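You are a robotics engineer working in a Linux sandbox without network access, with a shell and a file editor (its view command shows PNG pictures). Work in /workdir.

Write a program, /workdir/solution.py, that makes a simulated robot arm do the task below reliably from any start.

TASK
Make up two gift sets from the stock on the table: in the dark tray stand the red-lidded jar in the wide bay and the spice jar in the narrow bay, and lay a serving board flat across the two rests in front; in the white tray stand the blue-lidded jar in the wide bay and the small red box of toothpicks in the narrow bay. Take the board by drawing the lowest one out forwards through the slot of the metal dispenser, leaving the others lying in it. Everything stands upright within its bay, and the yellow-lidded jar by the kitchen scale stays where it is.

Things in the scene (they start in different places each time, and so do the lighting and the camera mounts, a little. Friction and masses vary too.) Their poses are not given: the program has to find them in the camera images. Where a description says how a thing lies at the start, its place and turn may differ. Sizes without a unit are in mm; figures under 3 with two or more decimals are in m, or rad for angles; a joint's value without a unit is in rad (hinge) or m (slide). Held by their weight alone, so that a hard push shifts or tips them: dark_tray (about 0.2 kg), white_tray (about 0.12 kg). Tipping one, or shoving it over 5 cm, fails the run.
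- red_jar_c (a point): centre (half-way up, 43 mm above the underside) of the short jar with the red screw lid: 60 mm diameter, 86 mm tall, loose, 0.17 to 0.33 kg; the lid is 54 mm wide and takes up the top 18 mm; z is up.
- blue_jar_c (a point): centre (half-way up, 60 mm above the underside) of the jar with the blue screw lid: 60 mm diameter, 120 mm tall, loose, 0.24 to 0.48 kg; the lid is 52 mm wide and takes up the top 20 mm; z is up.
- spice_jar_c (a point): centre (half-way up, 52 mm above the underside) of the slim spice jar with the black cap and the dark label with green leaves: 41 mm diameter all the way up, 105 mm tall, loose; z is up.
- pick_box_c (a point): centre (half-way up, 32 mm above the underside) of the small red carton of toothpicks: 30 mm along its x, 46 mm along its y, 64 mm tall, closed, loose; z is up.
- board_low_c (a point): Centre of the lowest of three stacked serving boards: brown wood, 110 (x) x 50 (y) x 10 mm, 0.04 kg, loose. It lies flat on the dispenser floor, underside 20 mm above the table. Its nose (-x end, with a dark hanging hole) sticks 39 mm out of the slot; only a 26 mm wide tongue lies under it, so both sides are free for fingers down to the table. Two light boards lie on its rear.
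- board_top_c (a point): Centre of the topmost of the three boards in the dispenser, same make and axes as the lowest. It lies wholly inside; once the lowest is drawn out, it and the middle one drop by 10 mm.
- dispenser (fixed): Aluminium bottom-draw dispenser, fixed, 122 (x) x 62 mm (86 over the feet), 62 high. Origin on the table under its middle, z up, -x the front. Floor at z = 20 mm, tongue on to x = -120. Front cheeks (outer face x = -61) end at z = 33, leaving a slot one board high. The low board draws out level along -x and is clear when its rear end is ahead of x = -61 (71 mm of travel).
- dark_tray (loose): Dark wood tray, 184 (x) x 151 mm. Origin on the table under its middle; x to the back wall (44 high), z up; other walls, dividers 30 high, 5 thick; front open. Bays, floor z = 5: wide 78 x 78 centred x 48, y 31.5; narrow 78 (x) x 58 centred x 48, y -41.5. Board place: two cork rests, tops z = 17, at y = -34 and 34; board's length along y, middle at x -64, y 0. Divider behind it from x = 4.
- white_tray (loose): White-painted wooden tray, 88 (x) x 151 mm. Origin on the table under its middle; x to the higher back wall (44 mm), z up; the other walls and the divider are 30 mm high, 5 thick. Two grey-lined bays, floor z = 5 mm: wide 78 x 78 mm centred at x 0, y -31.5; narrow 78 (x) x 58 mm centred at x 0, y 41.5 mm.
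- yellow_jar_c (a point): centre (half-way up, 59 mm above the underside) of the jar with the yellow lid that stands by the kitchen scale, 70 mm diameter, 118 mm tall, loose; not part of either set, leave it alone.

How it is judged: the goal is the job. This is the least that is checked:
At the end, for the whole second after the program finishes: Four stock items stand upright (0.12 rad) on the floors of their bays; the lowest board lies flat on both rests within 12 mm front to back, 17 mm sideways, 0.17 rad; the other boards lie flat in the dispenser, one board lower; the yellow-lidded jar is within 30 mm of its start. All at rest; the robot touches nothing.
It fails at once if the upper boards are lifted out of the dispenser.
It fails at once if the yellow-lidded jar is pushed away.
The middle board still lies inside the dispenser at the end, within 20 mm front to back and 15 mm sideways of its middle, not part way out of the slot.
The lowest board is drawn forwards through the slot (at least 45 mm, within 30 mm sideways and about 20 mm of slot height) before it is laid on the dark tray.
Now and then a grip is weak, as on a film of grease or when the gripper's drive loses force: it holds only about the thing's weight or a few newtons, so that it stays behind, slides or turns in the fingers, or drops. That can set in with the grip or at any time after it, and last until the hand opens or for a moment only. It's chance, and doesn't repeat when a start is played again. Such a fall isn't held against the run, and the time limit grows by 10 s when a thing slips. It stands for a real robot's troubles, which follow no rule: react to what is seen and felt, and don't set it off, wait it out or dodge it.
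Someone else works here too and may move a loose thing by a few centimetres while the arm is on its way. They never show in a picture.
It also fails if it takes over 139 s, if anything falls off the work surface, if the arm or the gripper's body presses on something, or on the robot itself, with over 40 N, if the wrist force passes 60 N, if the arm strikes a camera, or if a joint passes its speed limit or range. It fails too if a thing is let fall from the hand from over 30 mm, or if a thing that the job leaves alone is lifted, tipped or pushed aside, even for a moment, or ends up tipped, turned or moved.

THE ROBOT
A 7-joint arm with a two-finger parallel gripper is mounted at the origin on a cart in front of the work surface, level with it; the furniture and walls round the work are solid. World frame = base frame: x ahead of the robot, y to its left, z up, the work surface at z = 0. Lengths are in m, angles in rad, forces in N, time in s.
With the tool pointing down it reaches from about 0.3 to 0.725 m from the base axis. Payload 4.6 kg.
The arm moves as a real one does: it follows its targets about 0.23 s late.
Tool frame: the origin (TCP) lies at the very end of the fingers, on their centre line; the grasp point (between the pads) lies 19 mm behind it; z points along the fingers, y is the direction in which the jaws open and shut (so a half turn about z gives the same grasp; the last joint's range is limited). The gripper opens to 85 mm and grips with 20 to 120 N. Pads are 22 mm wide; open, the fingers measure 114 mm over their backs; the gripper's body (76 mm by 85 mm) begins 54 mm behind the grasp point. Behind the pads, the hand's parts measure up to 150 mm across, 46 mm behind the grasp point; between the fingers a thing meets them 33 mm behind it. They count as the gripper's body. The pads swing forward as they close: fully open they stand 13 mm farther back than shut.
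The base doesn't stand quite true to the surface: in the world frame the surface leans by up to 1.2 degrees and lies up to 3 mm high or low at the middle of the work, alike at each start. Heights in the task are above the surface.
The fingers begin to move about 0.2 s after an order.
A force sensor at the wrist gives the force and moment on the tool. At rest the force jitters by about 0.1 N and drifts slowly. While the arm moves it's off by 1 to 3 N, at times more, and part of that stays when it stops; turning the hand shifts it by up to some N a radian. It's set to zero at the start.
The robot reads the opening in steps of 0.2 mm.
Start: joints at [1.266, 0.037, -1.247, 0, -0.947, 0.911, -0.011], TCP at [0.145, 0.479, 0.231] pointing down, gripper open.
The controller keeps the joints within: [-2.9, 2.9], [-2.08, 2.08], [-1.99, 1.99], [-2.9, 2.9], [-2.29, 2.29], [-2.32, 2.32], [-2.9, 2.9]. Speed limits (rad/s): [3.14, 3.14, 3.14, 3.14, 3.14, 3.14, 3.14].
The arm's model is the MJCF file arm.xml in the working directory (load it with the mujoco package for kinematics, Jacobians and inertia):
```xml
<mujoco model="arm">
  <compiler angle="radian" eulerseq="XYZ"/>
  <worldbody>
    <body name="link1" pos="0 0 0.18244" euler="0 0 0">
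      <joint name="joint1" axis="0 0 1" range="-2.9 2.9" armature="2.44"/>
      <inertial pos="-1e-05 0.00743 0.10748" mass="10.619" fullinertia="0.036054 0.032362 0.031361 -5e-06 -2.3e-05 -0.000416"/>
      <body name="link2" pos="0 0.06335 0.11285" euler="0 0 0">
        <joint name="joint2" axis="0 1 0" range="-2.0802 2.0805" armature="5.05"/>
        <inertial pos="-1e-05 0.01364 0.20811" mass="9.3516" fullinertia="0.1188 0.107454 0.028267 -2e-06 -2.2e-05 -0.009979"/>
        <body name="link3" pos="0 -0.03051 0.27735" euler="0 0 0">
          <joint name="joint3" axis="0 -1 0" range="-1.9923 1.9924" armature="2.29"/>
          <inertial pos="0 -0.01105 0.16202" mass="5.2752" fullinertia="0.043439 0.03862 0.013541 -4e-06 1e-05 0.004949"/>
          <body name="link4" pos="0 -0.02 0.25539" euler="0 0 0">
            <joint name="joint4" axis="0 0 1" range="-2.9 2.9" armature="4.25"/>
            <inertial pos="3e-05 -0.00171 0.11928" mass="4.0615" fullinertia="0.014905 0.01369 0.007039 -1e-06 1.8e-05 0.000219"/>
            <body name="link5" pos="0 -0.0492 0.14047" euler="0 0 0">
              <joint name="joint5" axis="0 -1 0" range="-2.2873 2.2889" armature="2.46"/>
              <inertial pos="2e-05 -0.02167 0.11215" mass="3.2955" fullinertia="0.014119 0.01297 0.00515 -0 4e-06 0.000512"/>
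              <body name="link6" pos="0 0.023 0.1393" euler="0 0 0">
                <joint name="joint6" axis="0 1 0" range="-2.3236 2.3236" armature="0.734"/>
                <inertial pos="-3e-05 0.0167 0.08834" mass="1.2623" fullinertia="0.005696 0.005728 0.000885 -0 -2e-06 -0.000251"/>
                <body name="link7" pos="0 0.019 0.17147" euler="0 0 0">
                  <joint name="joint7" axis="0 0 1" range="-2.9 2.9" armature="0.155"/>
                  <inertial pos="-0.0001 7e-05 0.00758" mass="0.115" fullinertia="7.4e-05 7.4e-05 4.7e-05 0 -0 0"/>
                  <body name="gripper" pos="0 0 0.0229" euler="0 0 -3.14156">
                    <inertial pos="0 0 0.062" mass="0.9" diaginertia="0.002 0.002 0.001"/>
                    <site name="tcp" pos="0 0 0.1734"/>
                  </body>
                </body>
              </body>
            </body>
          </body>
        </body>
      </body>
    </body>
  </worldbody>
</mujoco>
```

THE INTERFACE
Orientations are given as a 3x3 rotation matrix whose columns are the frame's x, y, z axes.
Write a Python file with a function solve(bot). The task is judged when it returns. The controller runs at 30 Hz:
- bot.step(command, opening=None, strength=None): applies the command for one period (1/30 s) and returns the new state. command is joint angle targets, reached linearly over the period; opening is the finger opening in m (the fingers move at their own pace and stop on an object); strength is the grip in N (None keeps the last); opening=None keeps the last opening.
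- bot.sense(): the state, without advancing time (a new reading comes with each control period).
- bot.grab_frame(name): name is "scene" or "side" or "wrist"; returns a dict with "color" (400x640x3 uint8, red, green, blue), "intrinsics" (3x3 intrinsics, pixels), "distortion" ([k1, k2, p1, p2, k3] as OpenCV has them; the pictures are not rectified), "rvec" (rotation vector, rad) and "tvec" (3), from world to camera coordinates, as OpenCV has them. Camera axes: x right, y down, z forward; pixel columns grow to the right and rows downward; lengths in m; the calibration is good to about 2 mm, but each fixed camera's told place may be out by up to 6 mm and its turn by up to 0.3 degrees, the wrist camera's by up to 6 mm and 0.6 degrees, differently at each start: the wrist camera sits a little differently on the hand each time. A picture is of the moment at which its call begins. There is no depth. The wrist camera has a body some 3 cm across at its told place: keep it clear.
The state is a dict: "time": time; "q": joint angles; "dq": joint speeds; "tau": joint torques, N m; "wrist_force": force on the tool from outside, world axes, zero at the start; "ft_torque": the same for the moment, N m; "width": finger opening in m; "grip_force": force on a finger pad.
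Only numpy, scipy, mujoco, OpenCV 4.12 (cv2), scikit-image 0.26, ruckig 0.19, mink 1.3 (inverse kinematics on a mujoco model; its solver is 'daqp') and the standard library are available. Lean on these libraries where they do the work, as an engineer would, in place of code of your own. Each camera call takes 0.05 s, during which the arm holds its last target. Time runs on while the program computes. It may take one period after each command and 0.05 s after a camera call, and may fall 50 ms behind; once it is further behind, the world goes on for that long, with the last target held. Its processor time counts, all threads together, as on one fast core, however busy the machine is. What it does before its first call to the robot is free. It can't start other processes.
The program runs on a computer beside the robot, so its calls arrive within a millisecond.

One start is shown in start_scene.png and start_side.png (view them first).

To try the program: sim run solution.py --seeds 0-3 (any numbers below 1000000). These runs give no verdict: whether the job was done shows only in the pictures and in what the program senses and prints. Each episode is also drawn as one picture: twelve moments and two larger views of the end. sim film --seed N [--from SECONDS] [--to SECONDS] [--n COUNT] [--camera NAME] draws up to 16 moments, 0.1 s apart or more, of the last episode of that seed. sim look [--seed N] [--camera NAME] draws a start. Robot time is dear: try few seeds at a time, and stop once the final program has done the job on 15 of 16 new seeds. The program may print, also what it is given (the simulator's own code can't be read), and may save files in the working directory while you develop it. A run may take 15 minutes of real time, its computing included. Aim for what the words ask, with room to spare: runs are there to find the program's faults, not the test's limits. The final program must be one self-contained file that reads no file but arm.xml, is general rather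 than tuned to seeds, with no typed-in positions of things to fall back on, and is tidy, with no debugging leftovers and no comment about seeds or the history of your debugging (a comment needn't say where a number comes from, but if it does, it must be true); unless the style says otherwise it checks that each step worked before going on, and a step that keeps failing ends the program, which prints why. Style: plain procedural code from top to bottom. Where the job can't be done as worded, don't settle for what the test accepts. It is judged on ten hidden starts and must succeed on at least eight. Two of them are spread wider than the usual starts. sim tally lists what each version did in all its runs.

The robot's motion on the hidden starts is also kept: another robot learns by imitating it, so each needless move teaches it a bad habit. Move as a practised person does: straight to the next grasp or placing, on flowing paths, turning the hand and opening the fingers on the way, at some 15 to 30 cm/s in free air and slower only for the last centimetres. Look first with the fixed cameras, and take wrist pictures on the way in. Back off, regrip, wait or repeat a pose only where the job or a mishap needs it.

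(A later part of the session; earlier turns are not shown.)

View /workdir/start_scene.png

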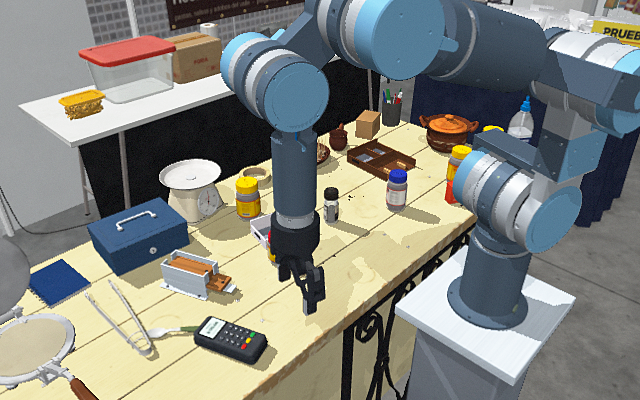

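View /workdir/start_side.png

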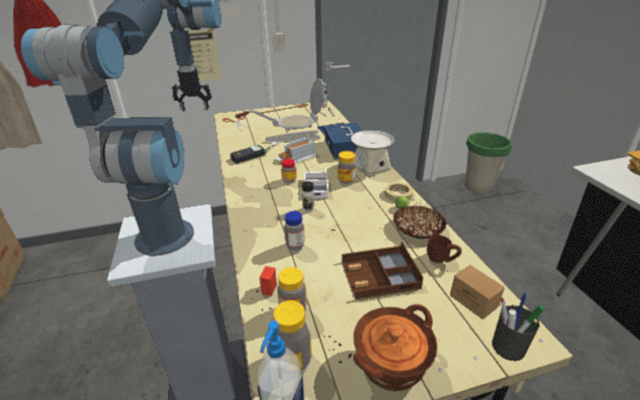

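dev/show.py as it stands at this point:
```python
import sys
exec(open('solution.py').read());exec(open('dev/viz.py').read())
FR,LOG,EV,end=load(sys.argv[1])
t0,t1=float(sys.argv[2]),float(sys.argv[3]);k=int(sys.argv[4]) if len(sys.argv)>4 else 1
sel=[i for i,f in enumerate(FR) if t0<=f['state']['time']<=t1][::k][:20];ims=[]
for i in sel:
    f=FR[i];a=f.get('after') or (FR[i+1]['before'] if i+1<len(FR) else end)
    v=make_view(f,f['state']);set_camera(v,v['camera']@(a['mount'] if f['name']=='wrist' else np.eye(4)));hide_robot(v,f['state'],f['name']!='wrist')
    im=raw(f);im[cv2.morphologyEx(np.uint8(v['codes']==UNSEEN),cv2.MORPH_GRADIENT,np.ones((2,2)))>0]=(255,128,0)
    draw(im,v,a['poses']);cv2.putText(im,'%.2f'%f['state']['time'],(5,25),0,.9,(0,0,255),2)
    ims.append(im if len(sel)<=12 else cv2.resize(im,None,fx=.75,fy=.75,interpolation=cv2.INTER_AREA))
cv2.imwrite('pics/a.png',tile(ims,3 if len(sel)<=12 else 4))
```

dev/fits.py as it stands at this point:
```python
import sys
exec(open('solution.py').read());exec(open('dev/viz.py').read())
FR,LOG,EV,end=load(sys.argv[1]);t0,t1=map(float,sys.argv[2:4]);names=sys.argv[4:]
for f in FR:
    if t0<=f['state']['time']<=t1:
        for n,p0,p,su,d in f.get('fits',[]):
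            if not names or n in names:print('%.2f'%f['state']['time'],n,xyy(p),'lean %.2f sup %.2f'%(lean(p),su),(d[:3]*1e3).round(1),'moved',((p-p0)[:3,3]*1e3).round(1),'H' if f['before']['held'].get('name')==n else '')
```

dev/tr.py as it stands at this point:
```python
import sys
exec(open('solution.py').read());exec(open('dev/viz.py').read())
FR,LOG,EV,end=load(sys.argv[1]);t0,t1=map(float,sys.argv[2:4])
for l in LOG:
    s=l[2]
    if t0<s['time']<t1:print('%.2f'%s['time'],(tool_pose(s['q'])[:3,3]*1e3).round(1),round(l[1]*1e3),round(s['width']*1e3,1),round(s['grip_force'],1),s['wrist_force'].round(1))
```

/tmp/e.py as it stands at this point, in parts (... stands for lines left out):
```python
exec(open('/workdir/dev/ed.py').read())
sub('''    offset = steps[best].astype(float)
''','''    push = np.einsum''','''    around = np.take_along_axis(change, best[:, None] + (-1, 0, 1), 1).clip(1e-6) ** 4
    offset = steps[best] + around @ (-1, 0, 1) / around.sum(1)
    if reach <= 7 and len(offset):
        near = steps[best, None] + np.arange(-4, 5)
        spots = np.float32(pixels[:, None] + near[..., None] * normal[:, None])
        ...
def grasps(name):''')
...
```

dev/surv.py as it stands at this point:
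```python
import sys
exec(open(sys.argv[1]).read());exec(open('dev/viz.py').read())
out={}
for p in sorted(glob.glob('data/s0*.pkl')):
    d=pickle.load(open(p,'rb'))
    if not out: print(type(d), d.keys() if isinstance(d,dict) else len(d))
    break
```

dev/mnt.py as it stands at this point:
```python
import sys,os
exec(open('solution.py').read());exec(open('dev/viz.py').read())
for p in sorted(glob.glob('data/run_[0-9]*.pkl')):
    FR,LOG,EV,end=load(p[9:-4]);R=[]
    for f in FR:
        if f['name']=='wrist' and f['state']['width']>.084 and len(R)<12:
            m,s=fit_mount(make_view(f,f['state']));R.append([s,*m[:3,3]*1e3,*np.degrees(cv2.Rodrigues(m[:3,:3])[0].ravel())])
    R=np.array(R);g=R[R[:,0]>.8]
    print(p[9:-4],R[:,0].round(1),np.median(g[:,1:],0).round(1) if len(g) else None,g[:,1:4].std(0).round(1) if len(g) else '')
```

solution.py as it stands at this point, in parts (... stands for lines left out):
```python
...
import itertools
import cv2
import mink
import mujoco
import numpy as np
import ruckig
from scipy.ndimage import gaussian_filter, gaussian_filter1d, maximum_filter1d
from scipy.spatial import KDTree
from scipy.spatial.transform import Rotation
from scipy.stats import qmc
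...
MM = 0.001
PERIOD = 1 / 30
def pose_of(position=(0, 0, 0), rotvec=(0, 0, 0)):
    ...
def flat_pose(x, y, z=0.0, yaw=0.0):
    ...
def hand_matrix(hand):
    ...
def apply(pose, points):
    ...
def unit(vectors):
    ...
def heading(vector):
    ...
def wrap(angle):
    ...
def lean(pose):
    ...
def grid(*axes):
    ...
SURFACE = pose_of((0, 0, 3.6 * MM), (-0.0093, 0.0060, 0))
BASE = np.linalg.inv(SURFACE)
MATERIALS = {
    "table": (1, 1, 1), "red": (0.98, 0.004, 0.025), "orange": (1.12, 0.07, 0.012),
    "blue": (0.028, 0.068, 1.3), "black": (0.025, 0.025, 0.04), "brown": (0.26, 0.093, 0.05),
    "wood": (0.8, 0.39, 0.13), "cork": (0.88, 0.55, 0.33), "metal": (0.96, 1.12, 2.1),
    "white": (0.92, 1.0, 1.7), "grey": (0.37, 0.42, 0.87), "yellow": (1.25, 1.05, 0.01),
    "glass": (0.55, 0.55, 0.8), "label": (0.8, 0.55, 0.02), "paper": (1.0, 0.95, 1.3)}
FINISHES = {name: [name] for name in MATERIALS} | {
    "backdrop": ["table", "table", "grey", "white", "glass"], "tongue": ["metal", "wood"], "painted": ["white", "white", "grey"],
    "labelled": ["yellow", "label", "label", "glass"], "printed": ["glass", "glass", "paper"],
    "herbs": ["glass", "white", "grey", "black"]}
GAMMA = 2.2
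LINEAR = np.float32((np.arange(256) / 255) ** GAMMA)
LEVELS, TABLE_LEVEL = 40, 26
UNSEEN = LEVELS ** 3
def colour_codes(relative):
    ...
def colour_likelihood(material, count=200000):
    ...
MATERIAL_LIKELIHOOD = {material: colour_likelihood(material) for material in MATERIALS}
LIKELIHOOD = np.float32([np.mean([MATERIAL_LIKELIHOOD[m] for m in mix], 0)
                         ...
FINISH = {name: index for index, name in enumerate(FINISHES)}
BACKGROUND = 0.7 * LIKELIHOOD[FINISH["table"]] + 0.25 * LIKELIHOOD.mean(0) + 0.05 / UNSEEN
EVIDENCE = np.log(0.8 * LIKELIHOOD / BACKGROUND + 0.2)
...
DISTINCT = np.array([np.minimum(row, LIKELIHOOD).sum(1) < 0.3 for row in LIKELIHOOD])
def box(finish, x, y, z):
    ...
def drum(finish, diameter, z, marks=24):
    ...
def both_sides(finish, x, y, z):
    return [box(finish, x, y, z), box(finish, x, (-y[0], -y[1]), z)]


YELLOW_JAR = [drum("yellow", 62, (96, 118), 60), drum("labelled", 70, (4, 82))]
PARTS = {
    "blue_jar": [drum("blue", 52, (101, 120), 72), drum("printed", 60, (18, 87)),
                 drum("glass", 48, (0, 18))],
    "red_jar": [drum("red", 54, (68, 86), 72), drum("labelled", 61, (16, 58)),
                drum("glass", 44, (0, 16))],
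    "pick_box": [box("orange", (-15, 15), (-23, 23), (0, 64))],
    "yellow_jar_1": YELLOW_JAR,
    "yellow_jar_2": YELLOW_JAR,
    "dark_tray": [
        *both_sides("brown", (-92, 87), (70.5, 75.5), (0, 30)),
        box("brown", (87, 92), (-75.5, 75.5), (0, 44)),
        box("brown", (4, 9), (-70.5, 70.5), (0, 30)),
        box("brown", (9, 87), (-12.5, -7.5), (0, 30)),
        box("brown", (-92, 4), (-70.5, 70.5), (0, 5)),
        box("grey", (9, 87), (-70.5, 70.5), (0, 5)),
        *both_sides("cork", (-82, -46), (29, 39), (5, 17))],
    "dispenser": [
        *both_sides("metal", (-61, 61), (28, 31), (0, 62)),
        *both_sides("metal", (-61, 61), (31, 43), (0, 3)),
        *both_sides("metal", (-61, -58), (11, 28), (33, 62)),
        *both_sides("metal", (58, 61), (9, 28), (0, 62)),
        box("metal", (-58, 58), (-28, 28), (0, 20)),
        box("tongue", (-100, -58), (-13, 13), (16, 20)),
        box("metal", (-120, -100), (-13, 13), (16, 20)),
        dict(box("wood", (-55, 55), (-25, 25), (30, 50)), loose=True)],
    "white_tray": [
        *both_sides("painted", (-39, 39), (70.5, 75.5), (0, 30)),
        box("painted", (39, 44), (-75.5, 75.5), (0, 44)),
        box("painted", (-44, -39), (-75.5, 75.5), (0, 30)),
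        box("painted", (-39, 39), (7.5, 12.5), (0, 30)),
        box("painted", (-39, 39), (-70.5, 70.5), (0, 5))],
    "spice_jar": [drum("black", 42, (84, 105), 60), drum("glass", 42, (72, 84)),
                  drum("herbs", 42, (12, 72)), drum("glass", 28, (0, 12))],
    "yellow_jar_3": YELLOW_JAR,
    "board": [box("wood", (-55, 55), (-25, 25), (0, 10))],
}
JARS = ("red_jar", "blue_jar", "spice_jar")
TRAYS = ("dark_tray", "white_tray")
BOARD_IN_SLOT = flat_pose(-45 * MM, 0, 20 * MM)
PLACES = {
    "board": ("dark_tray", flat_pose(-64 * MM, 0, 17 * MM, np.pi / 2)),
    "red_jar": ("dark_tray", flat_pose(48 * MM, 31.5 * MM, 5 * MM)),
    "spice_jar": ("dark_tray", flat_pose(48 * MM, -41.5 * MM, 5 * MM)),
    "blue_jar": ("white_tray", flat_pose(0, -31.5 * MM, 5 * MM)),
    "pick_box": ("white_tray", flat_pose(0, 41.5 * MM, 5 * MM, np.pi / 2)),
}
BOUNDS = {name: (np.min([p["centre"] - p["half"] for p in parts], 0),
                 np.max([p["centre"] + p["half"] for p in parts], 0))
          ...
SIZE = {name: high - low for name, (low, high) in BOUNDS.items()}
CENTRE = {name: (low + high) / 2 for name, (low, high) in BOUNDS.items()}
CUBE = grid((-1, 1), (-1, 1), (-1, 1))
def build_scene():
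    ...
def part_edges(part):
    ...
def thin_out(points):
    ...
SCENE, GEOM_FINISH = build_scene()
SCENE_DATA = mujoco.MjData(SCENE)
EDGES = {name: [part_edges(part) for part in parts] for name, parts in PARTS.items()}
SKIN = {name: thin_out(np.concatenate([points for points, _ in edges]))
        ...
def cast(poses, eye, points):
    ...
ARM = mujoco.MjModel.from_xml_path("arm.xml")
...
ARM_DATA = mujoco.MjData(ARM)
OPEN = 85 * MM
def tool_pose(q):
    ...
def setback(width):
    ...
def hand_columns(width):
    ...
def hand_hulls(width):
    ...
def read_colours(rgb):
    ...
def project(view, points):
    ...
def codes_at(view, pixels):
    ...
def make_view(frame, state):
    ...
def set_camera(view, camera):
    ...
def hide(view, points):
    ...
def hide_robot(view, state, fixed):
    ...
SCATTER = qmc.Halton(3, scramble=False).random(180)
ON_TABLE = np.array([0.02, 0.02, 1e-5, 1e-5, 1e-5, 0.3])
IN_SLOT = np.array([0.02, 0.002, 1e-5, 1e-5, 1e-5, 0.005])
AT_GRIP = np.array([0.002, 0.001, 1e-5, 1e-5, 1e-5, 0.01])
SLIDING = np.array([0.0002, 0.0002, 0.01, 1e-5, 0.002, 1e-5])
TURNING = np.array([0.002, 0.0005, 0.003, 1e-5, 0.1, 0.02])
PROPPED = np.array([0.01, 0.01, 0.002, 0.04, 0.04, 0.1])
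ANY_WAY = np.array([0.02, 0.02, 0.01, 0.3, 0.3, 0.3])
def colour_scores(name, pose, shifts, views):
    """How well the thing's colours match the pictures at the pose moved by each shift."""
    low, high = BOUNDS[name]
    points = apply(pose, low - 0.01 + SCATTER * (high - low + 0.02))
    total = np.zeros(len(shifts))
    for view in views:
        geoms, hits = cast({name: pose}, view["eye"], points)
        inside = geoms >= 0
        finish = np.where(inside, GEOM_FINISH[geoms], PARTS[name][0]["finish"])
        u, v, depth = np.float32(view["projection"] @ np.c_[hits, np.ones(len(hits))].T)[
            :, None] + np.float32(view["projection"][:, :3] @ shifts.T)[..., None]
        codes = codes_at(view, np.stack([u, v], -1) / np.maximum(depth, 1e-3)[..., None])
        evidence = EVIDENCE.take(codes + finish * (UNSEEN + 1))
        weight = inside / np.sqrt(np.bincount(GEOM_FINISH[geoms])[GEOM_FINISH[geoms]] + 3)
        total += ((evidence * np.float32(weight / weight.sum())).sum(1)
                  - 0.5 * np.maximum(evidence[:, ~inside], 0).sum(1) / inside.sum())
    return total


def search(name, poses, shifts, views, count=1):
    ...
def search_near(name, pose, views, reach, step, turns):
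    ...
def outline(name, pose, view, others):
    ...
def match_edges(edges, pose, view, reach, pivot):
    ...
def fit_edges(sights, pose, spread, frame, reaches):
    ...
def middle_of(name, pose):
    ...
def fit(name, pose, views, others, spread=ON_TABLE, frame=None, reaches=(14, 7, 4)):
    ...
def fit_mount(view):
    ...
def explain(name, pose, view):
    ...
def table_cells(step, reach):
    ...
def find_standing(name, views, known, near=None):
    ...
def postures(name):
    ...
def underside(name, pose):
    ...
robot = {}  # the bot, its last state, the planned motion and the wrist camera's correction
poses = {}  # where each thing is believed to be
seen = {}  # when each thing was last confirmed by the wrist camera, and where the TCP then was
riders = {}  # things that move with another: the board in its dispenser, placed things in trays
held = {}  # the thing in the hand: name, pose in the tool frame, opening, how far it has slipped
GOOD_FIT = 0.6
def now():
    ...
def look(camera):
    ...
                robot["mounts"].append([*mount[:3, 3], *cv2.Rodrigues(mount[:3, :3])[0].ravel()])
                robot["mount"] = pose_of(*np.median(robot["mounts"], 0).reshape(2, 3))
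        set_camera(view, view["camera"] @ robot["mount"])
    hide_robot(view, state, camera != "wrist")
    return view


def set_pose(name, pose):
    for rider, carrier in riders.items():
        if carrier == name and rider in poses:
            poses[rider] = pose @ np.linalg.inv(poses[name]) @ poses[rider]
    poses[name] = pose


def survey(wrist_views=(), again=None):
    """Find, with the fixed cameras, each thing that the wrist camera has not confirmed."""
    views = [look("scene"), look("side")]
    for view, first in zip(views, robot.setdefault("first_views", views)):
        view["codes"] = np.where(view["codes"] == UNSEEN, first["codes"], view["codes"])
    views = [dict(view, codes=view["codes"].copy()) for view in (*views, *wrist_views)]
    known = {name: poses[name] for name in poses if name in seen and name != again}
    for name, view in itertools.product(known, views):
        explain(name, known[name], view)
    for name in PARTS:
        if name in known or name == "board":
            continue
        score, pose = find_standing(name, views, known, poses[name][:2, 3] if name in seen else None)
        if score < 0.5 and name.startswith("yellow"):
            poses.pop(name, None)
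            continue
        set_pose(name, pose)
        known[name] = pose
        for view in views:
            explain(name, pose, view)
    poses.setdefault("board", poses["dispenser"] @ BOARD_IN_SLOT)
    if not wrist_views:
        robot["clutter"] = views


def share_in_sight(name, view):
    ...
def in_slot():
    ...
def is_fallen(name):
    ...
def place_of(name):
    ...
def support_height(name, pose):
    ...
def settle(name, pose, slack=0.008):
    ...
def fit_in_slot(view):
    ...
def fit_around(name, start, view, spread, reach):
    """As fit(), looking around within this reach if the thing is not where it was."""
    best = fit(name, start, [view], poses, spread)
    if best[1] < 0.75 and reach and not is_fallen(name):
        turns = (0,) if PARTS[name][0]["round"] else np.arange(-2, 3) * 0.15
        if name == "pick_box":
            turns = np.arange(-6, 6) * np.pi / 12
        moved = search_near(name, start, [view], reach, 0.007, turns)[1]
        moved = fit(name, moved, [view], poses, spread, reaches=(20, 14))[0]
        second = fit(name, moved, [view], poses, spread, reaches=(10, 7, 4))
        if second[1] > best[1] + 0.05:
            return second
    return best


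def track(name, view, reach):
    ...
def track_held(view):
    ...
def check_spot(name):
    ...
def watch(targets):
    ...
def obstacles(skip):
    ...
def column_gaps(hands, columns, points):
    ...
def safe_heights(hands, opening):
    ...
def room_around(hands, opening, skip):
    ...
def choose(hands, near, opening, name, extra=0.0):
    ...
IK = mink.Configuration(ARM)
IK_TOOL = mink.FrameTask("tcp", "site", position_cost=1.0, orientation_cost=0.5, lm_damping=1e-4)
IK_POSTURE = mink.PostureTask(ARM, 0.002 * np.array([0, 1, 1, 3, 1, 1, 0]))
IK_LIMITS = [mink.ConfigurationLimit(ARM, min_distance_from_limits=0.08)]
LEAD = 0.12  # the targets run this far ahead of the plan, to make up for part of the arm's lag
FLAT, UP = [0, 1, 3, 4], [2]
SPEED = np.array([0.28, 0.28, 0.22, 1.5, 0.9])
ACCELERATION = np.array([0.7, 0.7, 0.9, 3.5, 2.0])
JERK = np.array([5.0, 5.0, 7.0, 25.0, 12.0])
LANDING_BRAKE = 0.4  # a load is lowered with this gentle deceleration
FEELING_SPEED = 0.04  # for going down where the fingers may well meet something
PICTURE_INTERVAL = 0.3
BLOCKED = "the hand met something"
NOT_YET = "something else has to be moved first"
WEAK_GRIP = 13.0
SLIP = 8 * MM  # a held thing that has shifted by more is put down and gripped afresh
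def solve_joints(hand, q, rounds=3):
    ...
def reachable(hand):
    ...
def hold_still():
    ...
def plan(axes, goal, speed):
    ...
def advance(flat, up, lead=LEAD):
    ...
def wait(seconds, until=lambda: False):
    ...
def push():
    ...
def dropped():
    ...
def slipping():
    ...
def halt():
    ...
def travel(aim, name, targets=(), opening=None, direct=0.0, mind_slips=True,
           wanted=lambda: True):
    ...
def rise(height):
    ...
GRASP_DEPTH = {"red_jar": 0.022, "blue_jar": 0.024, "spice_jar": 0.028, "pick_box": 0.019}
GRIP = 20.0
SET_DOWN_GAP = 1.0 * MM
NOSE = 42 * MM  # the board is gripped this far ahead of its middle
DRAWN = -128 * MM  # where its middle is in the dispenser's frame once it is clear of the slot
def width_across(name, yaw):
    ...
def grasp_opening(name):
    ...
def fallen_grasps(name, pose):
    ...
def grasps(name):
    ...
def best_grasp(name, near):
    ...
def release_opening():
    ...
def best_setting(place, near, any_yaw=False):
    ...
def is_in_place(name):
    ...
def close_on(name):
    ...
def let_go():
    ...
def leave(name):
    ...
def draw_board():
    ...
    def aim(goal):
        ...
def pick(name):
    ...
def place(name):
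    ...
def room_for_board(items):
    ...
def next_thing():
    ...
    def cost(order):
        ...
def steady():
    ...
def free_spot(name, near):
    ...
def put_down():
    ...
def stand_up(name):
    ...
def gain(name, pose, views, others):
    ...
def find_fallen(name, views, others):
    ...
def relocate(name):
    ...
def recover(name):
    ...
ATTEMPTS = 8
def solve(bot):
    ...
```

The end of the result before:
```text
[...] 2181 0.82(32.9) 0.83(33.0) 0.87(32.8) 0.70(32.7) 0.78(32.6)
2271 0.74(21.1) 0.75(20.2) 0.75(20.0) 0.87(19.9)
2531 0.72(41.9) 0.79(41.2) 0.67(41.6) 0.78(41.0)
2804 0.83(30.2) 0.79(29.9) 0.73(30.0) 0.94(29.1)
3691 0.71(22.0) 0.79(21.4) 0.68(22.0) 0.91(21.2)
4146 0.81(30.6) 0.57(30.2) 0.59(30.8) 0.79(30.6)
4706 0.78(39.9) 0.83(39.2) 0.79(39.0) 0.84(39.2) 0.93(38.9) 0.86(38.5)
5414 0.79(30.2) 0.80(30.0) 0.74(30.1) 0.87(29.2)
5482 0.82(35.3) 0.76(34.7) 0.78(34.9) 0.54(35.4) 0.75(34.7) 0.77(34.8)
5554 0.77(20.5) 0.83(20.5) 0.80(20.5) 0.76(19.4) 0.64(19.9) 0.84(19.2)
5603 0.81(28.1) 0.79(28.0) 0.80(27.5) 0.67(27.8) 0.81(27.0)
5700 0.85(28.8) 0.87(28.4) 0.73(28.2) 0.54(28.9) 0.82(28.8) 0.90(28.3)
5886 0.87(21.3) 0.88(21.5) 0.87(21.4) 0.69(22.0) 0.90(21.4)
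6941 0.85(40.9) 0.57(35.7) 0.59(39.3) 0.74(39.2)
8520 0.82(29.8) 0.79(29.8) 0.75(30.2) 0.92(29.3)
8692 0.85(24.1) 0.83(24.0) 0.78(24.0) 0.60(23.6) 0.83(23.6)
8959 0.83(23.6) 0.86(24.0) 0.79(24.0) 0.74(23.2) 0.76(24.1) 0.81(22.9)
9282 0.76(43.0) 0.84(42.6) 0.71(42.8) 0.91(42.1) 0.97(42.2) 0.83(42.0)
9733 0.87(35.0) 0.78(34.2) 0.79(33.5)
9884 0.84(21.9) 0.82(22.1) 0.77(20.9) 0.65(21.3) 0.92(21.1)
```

```bash
cd /workdir && cat > /tmp/e.py <<'E'
exec(open('/workdir/dev/ed.py').read())
rep('''        set_pose(name, pose)
        seen[name] = (now()''','''        if name == "dispenser" and name in seen:  # it cannot move, so its fits are averaged
            mean = (pose + poses[name]) / 2
            pose = flat_pose(*mean[:3, 3], heading(mean[:, 0]))
        set_pose(name, pose)
        seen[name] = (now()''')
save()
E
python /tmp/e.py; sim run dev/sab.py --seeds 12;  cp data/run_0191.pkl data/run_sabF.pkl;  sim run dev/rec.py --seeds 24,26-28
```

```text
seed 12: ran (51.78 s, 10.19 s of it while the program computed)
  peaks (forces smoothed over 0.04 s; joint_speed as a share of its limit): {'wrist_N': 12.92, 'joint_speed': 0.91}
  printed:
    toppled spice_jar [ 0.574 -0.226] 8.3
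    8.3 s, spice_jar: sabotage
    11.8 s, spice_jar: the wrist camera does not find the spice_jar
    16.1 s, spice_jar: the grip is weak
    22.1 s, spice_jar: the wrist camera does not find the spice_jar
    28.5 s, spice_jar: the wrist camera does not find the spice_jar
    34.7 s, spice_jar: the wrist camera does not find the spice_jar
    43.8 s, spice_jar: the grip is weak
    49.7 s, spice_jar: the wrist camera does not find the spice_jar
    Stopping: 8 attempts at the spice_jar have failed.
    key 0191
seed 12 drawn, picture: /workdir/pics/film_72_12.png
1 run
seed 24: ran (28.87 s, 0.56 s of it while the program computed)
  peaks (forces smoothed over 0.04 s; joint_speed as a share of its limit): {'wrist_N': 17.29, 'joint_speed': 0.52}; upsets: ['red_jar was moved 35 mm at 3.8 s']
  printed:
    Both gift sets are made up after 27.5 s.
    key 2531
seed 26: ran (31.86 s, 0.62 s of it while the program computed)
  peaks (forces smoothed over 0.04 s; joint_speed as a share of its limit): {'wrist_N': 20.3, 'joint_speed': 0.47}
  printed:
    8.1 s, red_jar: the grip is failing
    24.9 s, spice_jar: the grip is failing
    Both gift sets are made up after 30.5 s.
    key 5988
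seed 27: ran (62.65 s, 8.95 s of it while the program computed)
  peaks (forces smoothed over 0.04 s; joint_speed as a share of its limit): {'wrist_N': 33.53, 'joint_speed': 0.79}; upsets: ['red_jar was moved 32 mm at 2.1 s']
  printed:
    7.3 s, board: the grip is failing
    21.2 s, red_jar: the wrist camera does not find the red_jar
    25.1 s, red_jar: the wrist camera does not find the red_jar
    30.5 s, red_jar: the wrist camera does not find the red_jar
    36.6 s, red_jar: the hand met something
    41.0 s, red_jar: the wrist camera does not find the red_jar
    47.0 s, red_jar: the wrist camera does not find the red_jar
    54.2 s, red_jar: the wrist camera does not find the red_jar
    60.5 s, red_jar: the wrist camera does not find the red_jar
    Stopping: 8 attempts at the red_jar have failed.
    key 9686
seed 28: ran (27.37 s, 0.73 s of it while the program computed)
  peaks (forces smoothed over 0.04 s; joint_speed as a share of its limit): {'wrist_N': 19.8, 'joint_speed': 0.62}
  printed:
    22.0 s, blue_jar: the hand met something
    Both gift sets are made up after 26.0 s.
    key 2230
seed 24 drawn, picture: /workdir/pics/film_76_24.png
seed 26 drawn, picture: /workdir/pics/film_76_26.png
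seed 27 drawn, picture: /workdir/pics/film_76_27.png
seed 28 drawn, picture: /workdir/pics/film_76_28.png
4 run
```

```bash
cd /workdir && python dev/show.py 9686 0 22 4; python dev/fits.py 9686 0 22.5 red_jar | cut -c1-110| head -50; python dev/tr.py 2230 21.5 22.4
```

View /workdir/pics/a.png

View /workdir/pics/film_76_27.png

```text
1.56 red_jar [644.5 266.1   0.    2.5] lean 0.00 sup 0.48 [1.1 1.2 0. ] moved [ 0.5 -5.9  0. ] 
1.56 red_jar [644.8 266.4   0.    2.1] lean 0.00 sup 0.56 [0.8 0.7 0. ] moved [0.8 1.4 0. ] 
1.56 red_jar [644.3 264.5   0.    1.9] lean 0.00 sup 0.59 [1.1 1.1 0. ] moved [-0.6 -1.9  0. ] 
1.91 red_jar [643.2 267.7   0.    5. ] lean 0.00 sup 0.42 [0.5 0.7 0. ] moved [-0.8 -4.3  0. ] 
1.91 red_jar [642.8 268.4   0.   10.2] lean 0.00 sup 0.42 [0.4 0.4 0. ] moved [-1.2  3.4  0. ] 
1.91 red_jar [643.5 265.9   0.   10.3] lean 0.00 sup 0.49 [0.5 0.6 0. ] moved [ 0.7 -2.6  0. ] 
2.26 red_jar [644.7 265.    0.   -0.4] lean 0.00 sup 0.74 [0.4 0.5 0. ] moved [ 0.7 -7.   0. ] 
2.26 red_jar [645.2 264.9  -0.    4.6] lean 0.00 sup 0.68 [0.4 0.5 0. ] moved [  8.2 -14.1  -0. ] 
2.26 red_jar [644.9 264.8  -0.    4.6] lean 0.00 sup 0.74 [0.5 0.4 0. ] moved [-0.3 -0.1  0. ] 
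3.79 red_jar [643.4 264.5   0.   -0.1] lean 0.00 sup 0.49 [0.5 0.4 0. ] moved [-1.3 -0.6  0. ] 
6.12 red_jar [641.9 266.3   0.   -0.3] lean 0.00 sup 0.45 [0.4 0.4 0. ] moved [-2.8  1.3  0. ] 
18.09 red_jar [640.1 264.1   0.   -4.5] lean 0.00 sup 0.40 [0.5 0.6 0. ] moved [-4.6 -0.9  0. ] 
18.09 red_jar [648.1 281.5   0.   -2.1] lean 0.00 sup 0.11 [0.7 1.4 0. ] moved [-10.6 -25.5   0. ] 
18.09 red_jar [642.6 272.8   0.   -4.8] lean 0.00 sup 0.14 [0.8 1.9 0. ] moved [-5.5 -8.8 -0. ] 
18.44 red_jar [641.1 268.4   0.    1.6] lean 0.00 sup 0.23 [0.5 0.8 0. ] moved [-3.6  3.4 -0. ] 
18.44 red_jar [694.4 325.    0.   -0.5] lean 0.00 sup 0.17 [0.8 0.6 0. ] moved [0.7 4.  0. ] 
18.44 red_jar [692.7 327.8   0.   -0.2] lean 0.00 sup 0.26 [1.  0.7 0. ] moved [-1.7  2.8  0. ] 
18.79 red_jar [641.1 267.4   0.   12.2] lean 0.00 sup 0.36 [0.3 0.5 0. ] moved [-3.6  2.4  0. ] 
18.79 red_jar [666.5 273.2   0.   -0.4] lean 0.00 sup 0.09 [1.  2.4 0. ] moved [ 14.8 -47.8   0. ] 
18.79 red_jar [669.5 268.8   0.   -0.4] lean 0.00 sup 0.11 [0.5 0.8 0. ] moved [ 3.  -4.4  0. ] 
19.79 red_jar [651.6 259.9   0.   -0.4] lean 0.00 sup 0.08 [1.4 0.5 0. ] moved [ 6.9 -5.1  0. ] 
19.79 red_jar [666.4 275.7   0.   -0.4] lean 0.00 sup 0.05 [1.2 5.  0. ] moved [ 14.7 -45.4   0. ] 
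19.79 red_jar [669.8 269.5   0.   -0.4] lean 0.00 sup 0.13 [0.4 0.9 0. ] moved [ 3.4 -6.2  0. ] 
20.14 red_jar [648.9 274.5   0.   -5.4] lean 0.00 sup 0.18 [0.8 0.5 0. ] moved [4.2 9.4 0. ] 
20.14 red_jar [623.  223.4  -0.   -6.6] lean 0.00 sup 0.08 [0.5 0.8 0. ] moved [ 6.3  7.3 -0. ] 
20.14 red_jar [624.2 228.6  -0.   -6.9] lean 0.00 sup 0.12 [0.9 0.7 0. ] moved [ 1.2  5.2 -0. ] 
20.49 red_jar [650.9 276.8   0.   -0.4] lean 0.00 sup 0.35 [0.4 0.5 0. ] moved [ 6.2 11.7  0. ] 
20.49 red_jar [597.9 189.8  -0.    3.8] lean 0.00 sup 0.19 [0.4 0.5 0. ] moved [-11.8 -19.2  -0. ] 
20.49 red_jar [596.9 189.9  -0.    4.8] lean 0.00 sup 0.29 [0.5 0.7 0. ] moved [-1.   0.1 -0. ] 
20.84 red_jar [651.2 276.2   0.   -1.5] lean 0.00 sup 0.32 [0.4 0.5 0. ] moved [ 6.6 11.2  0. ] 
20.84 red_jar [621.7 219.6   0.   -1.4] lean 0.00 sup 0.14 [1.8 2.9 0. ] moved [ 5.  10.5  0. ] 
20.84 red_jar [623.2 221.1   0.   -1.5] lean 0.00 sup 0.10 [1.2 1.9 0. ] moved [ 1.5  1.5 -0. ] 
21.19 red_jar [651.2 276.1   0.   -0.4] lean 0.00 sup 0.33 [0.4 0.4 0. ] moved [ 6.5 11.1  0. ] 
21.19 red_jar [620.9 218.2   0.   -0.7] lean 0.00 sup 0.15 [1.7 2.6 0. ] moved [4.2 9.2 0. ] 
21.19 red_jar [621.3 218.3   0.   -0.7] lean 0.00 sup 0.12 [0.8 1.4 0. ] moved [ 0.4  0.1 -0. ] 
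21.24 red_jar [651.2 276.3   0.   -0.8] lean 0.00 sup 0.32 [0.4 0.5 0. ] moved [ 6.6 11.3  0. ] 
21.24 red_jar [622.1 235.7   0.   21.1] lean 0.00 sup 0.03 [0.6 0.6 0. ] moved [-1.5 -8.3  0. ] 
21.24 red_jar [617.2 233.4   0.   20.2] lean 0.00 sup 0.09 [1.  0.6 0. ] moved [-4.9 -2.2  0. ] 
21.93 red_jar [649.4 276.4   0.   -2.1] lean 0.00 sup 0.25 [0.6 0.7 0. ] moved [ 4.7 11.4  0. ] 
21.93 red_jar [631.6 251.8   0.    8. ] lean 0.00 sup 0.07 [0.6 0.8 0. ] moved [7.9 7.8 0. ] 
21.93 red_jar [634.2 256.4   0.    6.7] lean 0.00 sup 0.19 [0.6 1.  0. ] moved [2.6 4.6 0. ] 
22.07 red_jar [625.8 305.7  30.5 109.7] lean 1.57 sup 0.15 [0.5 0.4 0. ] moved [ 4.1 11.3 -0. ] 
22.07 red_jar [628.5 307.9  30.5 107.7] lean 1.57 sup 0.22 [0.6 0.6 0. ] moved [ 2.8  2.3 -0. ] 
22.07 red_jar [631.1 309.5  30.5 104.6] lean 1.57 sup 0.24 [0.7 0.8 0. ] moved [ 2.6  1.6 -0. ] 
22.07 red_jar [ 612.2  237.5   30.5 -166. ] lean 1.57 sup 0.26 [0.5 0.5 0. ] moved [ -9.5 -14.    0. ] 
22.07 red_jar [ 610.5  234.9   30.5 -143.3] lean 1.57 sup 0.26 [0.6 0.6 0. ] moved [-1.7 -2.6 -0. ] 
22.07 red_jar [ 610.6  234.3   30.5 -140.9] lean 1.57 sup 0.25 [0.7 0.7 0. ] moved [ 0.  -0.6  0. ] 
22.07 red_jar [ 638.6  307.3   30.5 -128.7] lean 1.57 sup 0.20 [0.5 0.4 0. ] moved [1.3 6.1 0. ] 
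22.07 red_jar [ 640.9  309.    30.5 -144.4] lean 1.57 sup 0.24 [0.6 0.5 0. ] moved [2.3 1.7 0. ] 
22.07 red_jar [ 641.5  309.3   30.5 -146.7] lean 1.57 sup 0.27 [0.7 0.6 0. ] moved [ 0.6  0.3 -0. ] 
21.52 [432.9  29.   92.6] 42 63.4 0.0 [-1.6  0.5  0.3]
21.56 [432.9  29.   92.5] 42 58.6 0.0 [-1.3  0.6  0.7]
21.59 [432.9  29.   92.4] 42 53.6 0.1 [-1.3  0.6  1. ]
21.62 [433.1  29.   92.4] 42 51.3 18.9 [-4.  -0.1 21.1]
21.66 [433.1  29.   92.5] 42 51.3 18.9 [-4.4 -0.1 20.5]
21.69 [433.1  29.   92.5] 42 51.3 18.9 [-4.5  0.  20.8]
21.73 [433.1  29.   92.5] 42 51.3 18.8 [-4.5 -0.2 20.3]
21.81 [433.3  29.   92.9] 42 51.1 21.3 [-1.2  0.5 -4.1]
21.84 [433.1  29.   93.5] 42 51.1 21.2 [-1.5  0.3 -4.8]
21.88 [432.7  29.   95.4] 42 51.1 21.2 [-1.   0.5 -5.2]
21.91 [432.5  28.9  98.6] 42 51.0 20.2 [ 1.   0.8 -1.5]
21.94 [432.4  28.8 103.1] 42 50.2 31.4 [ -3.3  -1.4 -16.9]
21.98 [432.5  28.7 108.4] 42 50.2 30.2 [-2.   1.2 -5.2]
22.01 [433.   28.4 113.5] 42 50.2 30.3 [-1.5  1.  -0.8]
22.04 [433.8  28.3 115.8] 42 50.2 30.3 [-0.6  0.2 -1. ]
22.07 [433.9  28.3 115.7] 42 50.2 30.2 [-0.4 -0.  -2.7]
22.11 [433.6  28.3 114.6] 42 50.2 30.2 [-1.5  0.2 -3. ]
22.14 [433.3  28.3 113.2] 42 50.2 30.2 [-1.8  0.9 -4. ]
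22.18 [433.   28.3 112.1] 42 50.2 30.1 [-1.9  0.4 -4.5]
22.21 [432.7  28.3 111.7] 42 50.2 30.1 [-2.5  0.1 -5.2]
22.24 [432.8  28.3 112. ] 42 50.2 30.1 [-1.5  0.3 -5.3]
22.27 [432.9  28.4 113.3] 42 50.2 30.1 [-1.2  0.5 -5.2]
22.31 [432.7  28.4 115.6] 42 50.2 30.1 [-0.9  0.4 -5. ]
22.34 [432.5  28.5 118.9] 42 50.2 30.1 [-1.3  0.6 -4.8]
22.38 [432.5  28.5 122.7] 42 50.2 30.2 [-1.2  0.2 -4.4]
```

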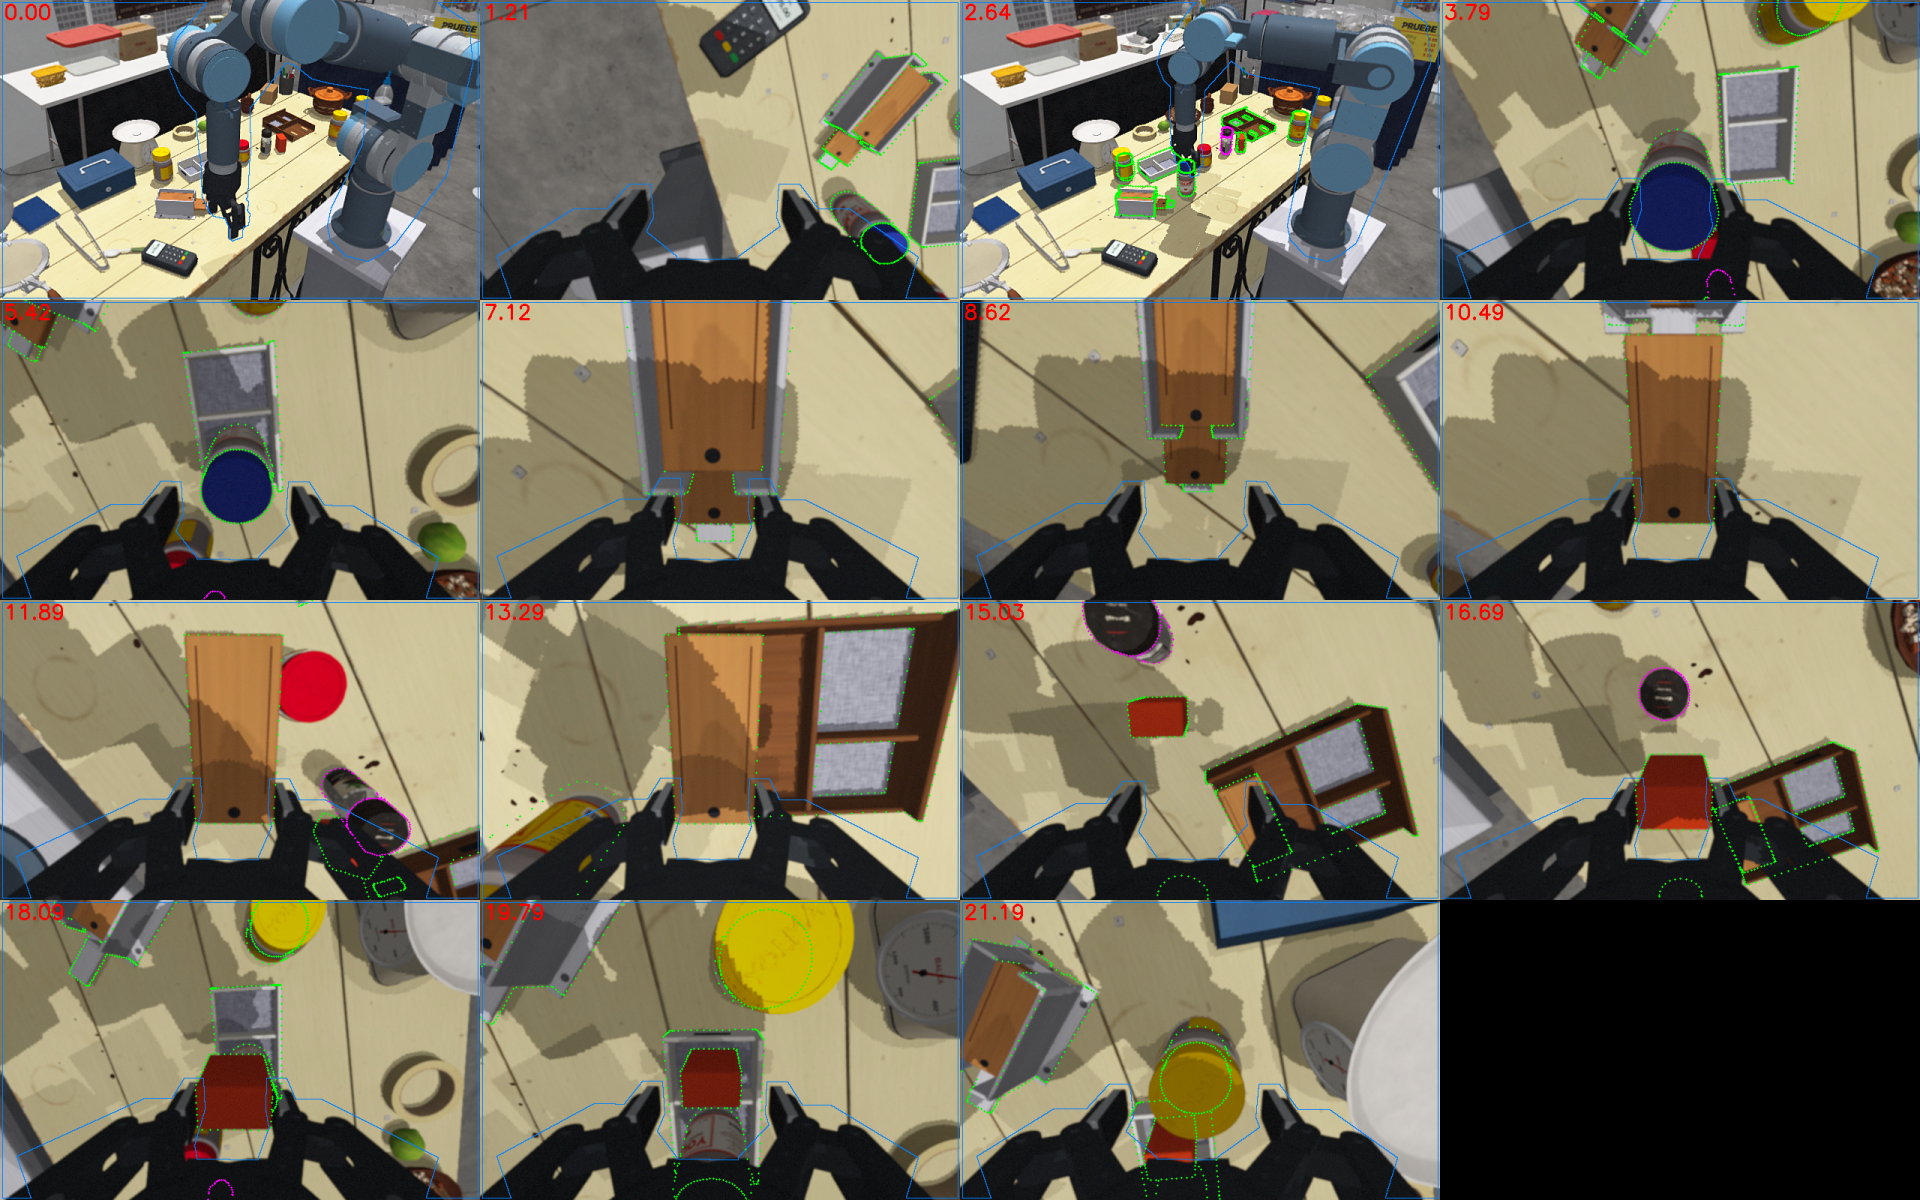

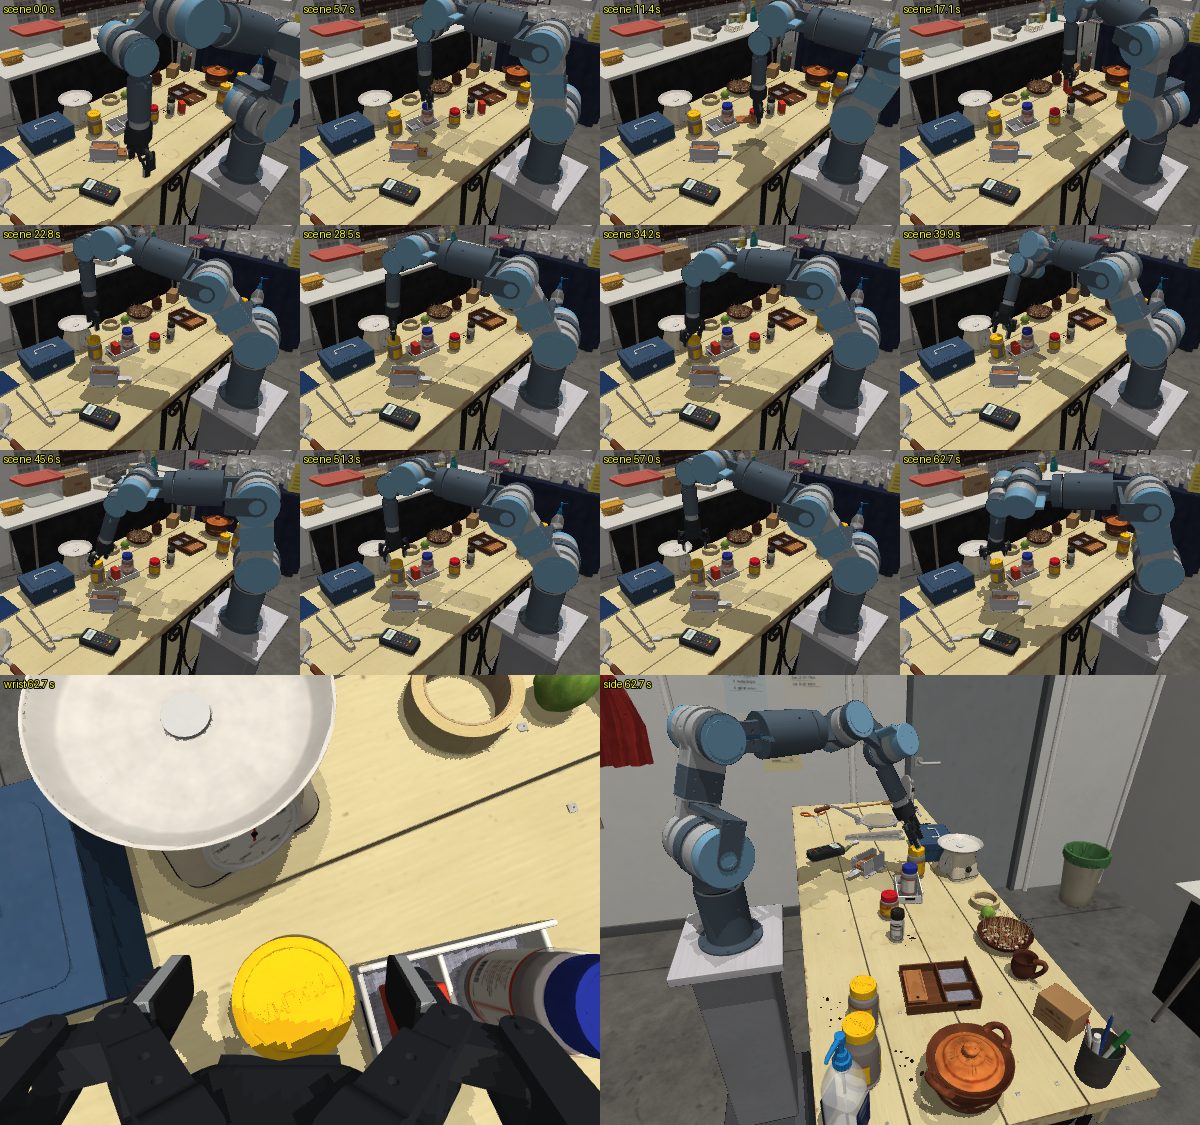

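```bash
cd /workdir && cat > dev/surv.py <<'E'
import sys
src=open('solution.py').read()
W='''        total += ((evidence'''
def lid(k,who):return [(W,'''        weight *= np.where((finish == PARTS[name][0]["finish"]) & (%s), %s, 1)
'''%(who,k)+W)]
Y=[('''    "yellow_jar_1": YELLOW_JAR,
''',''),('''PARTS = {
''','''PARTS = {
    "yellow_jar_1": YELLOW_JAR,
''')]
V={'base':[],'lid':lid(2.5,'name in JARS[:2]'),'lidY':lid(2.5,'name in JARS[:2]')+Y,'lidall':lid(2,'PARTS[name][0]["round"]')+Y}
for a,b in V[sys.argv[1]]:
    assert a in src,a;src=src.replace(a,b)
exec(src);exec(open('dev/viz.py').read())
_s=search;_fs=find_standing;SC={}
def find_standing(name,views,known,near=None):
    r=_fs(name,views,known,near)
    alt=_fs(name,views,{**known,name:r[1]}) if name in PLACES else (0,);SC[name]=(r[0],alt[0]);return r
ERR={};M={}
for p in sorted(glob.glob('data/run_[0-9]*.pkl')):
    key=p[9:-4];FR,LOG,EV,end=load(key);G={}
    for n in list(PLACES)[1:]:
        k=[i for i,f in enumerate(FR) if f['before']['held'].get('name')==n]
        if k:G[n]=FR[k[0]-1]['before']['poses'][n]
    for n in TRAYS+('dispenser',):G[n]=end['poses'][n]
    if key=='9686':G['red_jar']=flat_pose(.475,0.0)
    class B:
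        def sense(s):return FR[s.i]['state']
        def grab_frame(s,n):s.i+=1;return FR[s.i-1]
    b=B();robot.clear();poses.clear();seen.clear();robot.update(bot=b)
    for j,i in enumerate([i for i,f in enumerate(FR) if f['name']=='scene'][:2]):
        b.i=i;survey()
        for n in G:
            e=np.linalg.norm((poses[n]-G[n])[:2,3])*1e3;ERR.setdefault((j,n),[]).append(e);M.setdefault((j,n),[]).append(SC[n][0]-SC[n][1])
            if e>(45 if n=='red_jar' else 25):print('  ',key,j,n,'err %.0f'%e,np.round(SC[n],2),xyy(poses[n]))
        if not any(n.startswith('yel') and poses[n][1,3]>-.3 for n in poses):print('  ',key,j,'no yellow')
for k in sorted(ERR):print(k,np.percentile(ERR[k],[50,90]).round(0),'margin',np.sort(M[k])[:4].round(1),np.median(M[k]).round(1))
E
rm /tmp/b_*; for v in base lid lidY lidall; do (echo == $v; OMP_NUM_THREADS=1 python dev/surv.py $v) > /tmp/b_$v 2>&1 & done; wait; cat /tmp/b_*
```

```text
== base
   4146 0 pick_box err 38 [2.2  2.32] [448.  168.    0.   -8.6]
   5988 0 spice_jar err 231 [1.45 1.43] [ 320. -552.    0.    0.]
   8520 1 white_tray err 311 [1.57 0.  ] [580.  420.    0.  -51.6]
   8520 1 dispenser err 293 [0.26 0.  ] [580.  120.    0.   60.2]
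   9686 0 red_jar err 313 [1.08 0.93] [644. 264.   0.   0.]
   9686 0 no yellow
(0, 'blue_jar') [ 7. 12.] margin [0.8 0.9 1.  1.2] 2.5
(0, 'dark_tray') [ 6. 11.] margin [1.9 2.4 2.4 2.6] 4.5
(0, 'dispenser') [ 7. 13.] margin [0.7 1.  1.4 1.8] 3.2
(0, 'pick_box') [ 6. 12.] margin [-0.1  0.1  0.1  0.1] 0.4
(0, 'red_jar') [ 9. 34.] margin [0.1 0.2 0.5 0.8] 1.9
(0, 'spice_jar') [ 8. 18.] margin [0.  0.1 0.3 0.3] 1.0
(0, 'white_tray') [ 7. 13.] margin [1.7 2.  2.1 2.1] 3.2
(1, 'blue_jar') [ 6. 11.] margin [1.7 1.7 1.8 1.9] 3.5
(1, 'dark_tray') [ 7. 12.] margin [3.  3.3 3.9 4.3] 5.2
(1, 'dispenser') [ 8. 16.] margin [0.3 1.2 1.9 2.1] 3.0
(1, 'pick_box') [ 6. 11.] margin [-0.3  0.   0.   0.2] 0.7
(1, 'red_jar') [ 9. 34.] margin [1.  1.1 1.4 1.4] 2.5
(1, 'spice_jar') [ 5. 10.] margin [0.2 0.2 0.7 1. ] 1.6
(1, 'white_tray') [ 6. 12.] margin [1.6 2.2 2.3 2.4] 4.1
== lid
   4146 0 pick_box err 38 [2.2  2.32] [448.  168.    0.   -8.6]
   5988 0 spice_jar err 231 [1.45 1.43] [ 320. -552.    0.    0.]
   8520 1 white_tray err 311 [1.57 0.  ] [580.  420.    0.  -51.6]
   8520 1 dispenser err 293 [0.26 0.  ] [580.  120.    0.   60.2]
(0, 'blue_jar') [ 6. 12.] margin [1.3 1.3 1.5 1.6] 3.1
(0, 'dark_tray') [ 6. 11.] margin [1.9 2.4 2.4 2.6] 4.5
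(0, 'dispenser') [ 7. 13.] margin [0.7 1.  1.4 1.8] 3.2
(0, 'pick_box') [ 6. 12.] margin [-0.1  0.1  0.1  0.1] 0.4
(0, 'red_jar') [ 9. 33.] margin [1.5 1.5 1.8 1.8] 3.6
(0, 'spice_jar') [ 8. 18.] margin [0.  0.1 0.3 0.3] 1.0
(0, 'white_tray') [ 7. 13.] margin [1.7 2.  2.1 2.1] 3.2
(1, 'blue_jar') [ 6. 11.] margin [2.1 2.4 2.6 2.7] 4.1
(1, 'dark_tray') [ 7. 12.] margin [3.  3.3 3.9 4.3] 5.2
(1, 'dispenser') [ 8. 16.] margin [0.3 1.2 1.9 2.1] 3.0
(1, 'pick_box') [ 5. 11.] margin [-0.3 -0.2  0.   0. ] 0.6
(1, 'red_jar') [ 8. 33.] margin [1.8 2.2 2.6 2.7] 4.1
(1, 'spice_jar') [ 5. 10.] margin [0.2 0.2 0.7 1. ] 1.6
(1, 'white_tray') [ 6. 12.] margin [1.6 2.2 2.3 2.4] 4.1
== lidY
   4146 0 pick_box err 38 [2.2  2.32] [448.  168.    0.   -8.6]
   5988 0 spice_jar err 231 [1.45 1.43] [ 320. -552.    0.    0.]
   8520 1 white_tray err 311 [1.57 0.  ] [580.  420.    0.  -51.6]
   8520 1 dispenser err 293 [0.26 0.  ] [580.  120.    0.   60.2]
(0, 'blue_jar') [ 6. 12.] margin [1.3 1.3 1.5 1.5] 3.1
(0, 'dark_tray') [ 6. 11.] margin [1.9 2.4 2.4 2.6] 4.5
(0, 'dispenser') [ 7. 13.] margin [0.7 1.  1.4 1.8] 3.2
(0, 'pick_box') [ 6. 12.] margin [-0.1  0.1  0.1  0.1] 0.4
(0, 'red_jar') [ 9. 33.] margin [1.5 1.5 1.8 1.8] 3.6
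(0, 'spice_jar') [ 8. 18.] margin [0.  0.1 0.3 0.3] 1.0
(0, 'white_tray') [ 7. 13.] margin [1.7 2.  2.1 2.1] 3.2
(1, 'blue_jar') [ 6. 11.] margin [2.1 2.4 2.6 2.7] 3.9
(1, 'dark_tray') [ 7. 12.] margin [3.  3.3 3.9 4.3] 5.2
(1, 'dispenser') [ 8. 16.] margin [0.3 1.2 1.9 2.1] 3.0
(1, 'pick_box') [ 5. 11.] margin [-0.3 -0.2  0.   0. ] 0.6
(1, 'red_jar') [ 8. 33.] margin [1.8 2.3 2.6 2.8] 4.0
(1, 'spice_jar') [ 5. 10.] margin [0.2 0.2 0.7 1. ] 1.6
(1, 'white_tray') [ 6. 12.] margin [1.6 2.2 2.3 2.4] 4.1
== lidall
   4146 0 pick_box err 38 [2.2  2.32] [448.  168.    0.   -8.6]
   8520 1 white_tray err 311 [1.57 0.  ] [580.  420.    0.  -51.6]
   8520 1 dispenser err 293 [0.26 0.  ] [580.  120.    0.   60.2]
(0, 'blue_jar') [ 6. 12.] margin [1.2 1.2 1.4 1.4] 2.9
(0, 'dark_tray') [ 6. 11.] margin [1.9 2.4 2.4 2.6] 4.5
(0, 'dispenser') [ 7. 13.] margin [0.7 1.  1.4 1.8] 3.2
(0, 'pick_box') [ 6. 12.] margin [-0.1  0.1  0.1  0.1] 0.4
(0, 'red_jar') [ 9. 33.] margin [1.4 1.4 1.6 1.8] 3.5
(0, 'spice_jar') [ 7. 14.] margin [0.2 0.3 0.3 0.4] 1.1
(0, 'white_tray') [ 7. 13.] margin [1.7 2.  2.1 2.1] 3.2
(1, 'blue_jar') [ 6. 11.] margin [2.  2.4 2.4 2.5] 3.9
(1, 'dark_tray') [ 7. 12.] margin [3.  3.3 3.9 4.3] 5.2
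(1, 'dispenser') [ 8. 16.] margin [0.3 1.2 1.9 2.1] 3.0
(1, 'pick_box') [ 6. 11.] margin [-0.3  0.   0.   0.2] 0.7
(1, 'red_jar') [ 8. 34.] margin [2.  2.2 2.7 2.9] 4.0
(1, 'spice_jar') [ 5. 10.] margin [0.3 0.7 0.8 1. ] 1.8
(1, 'white_tray') [ 6. 12.] margin [1.6 2.2 2.3 2.4] 4.1
```

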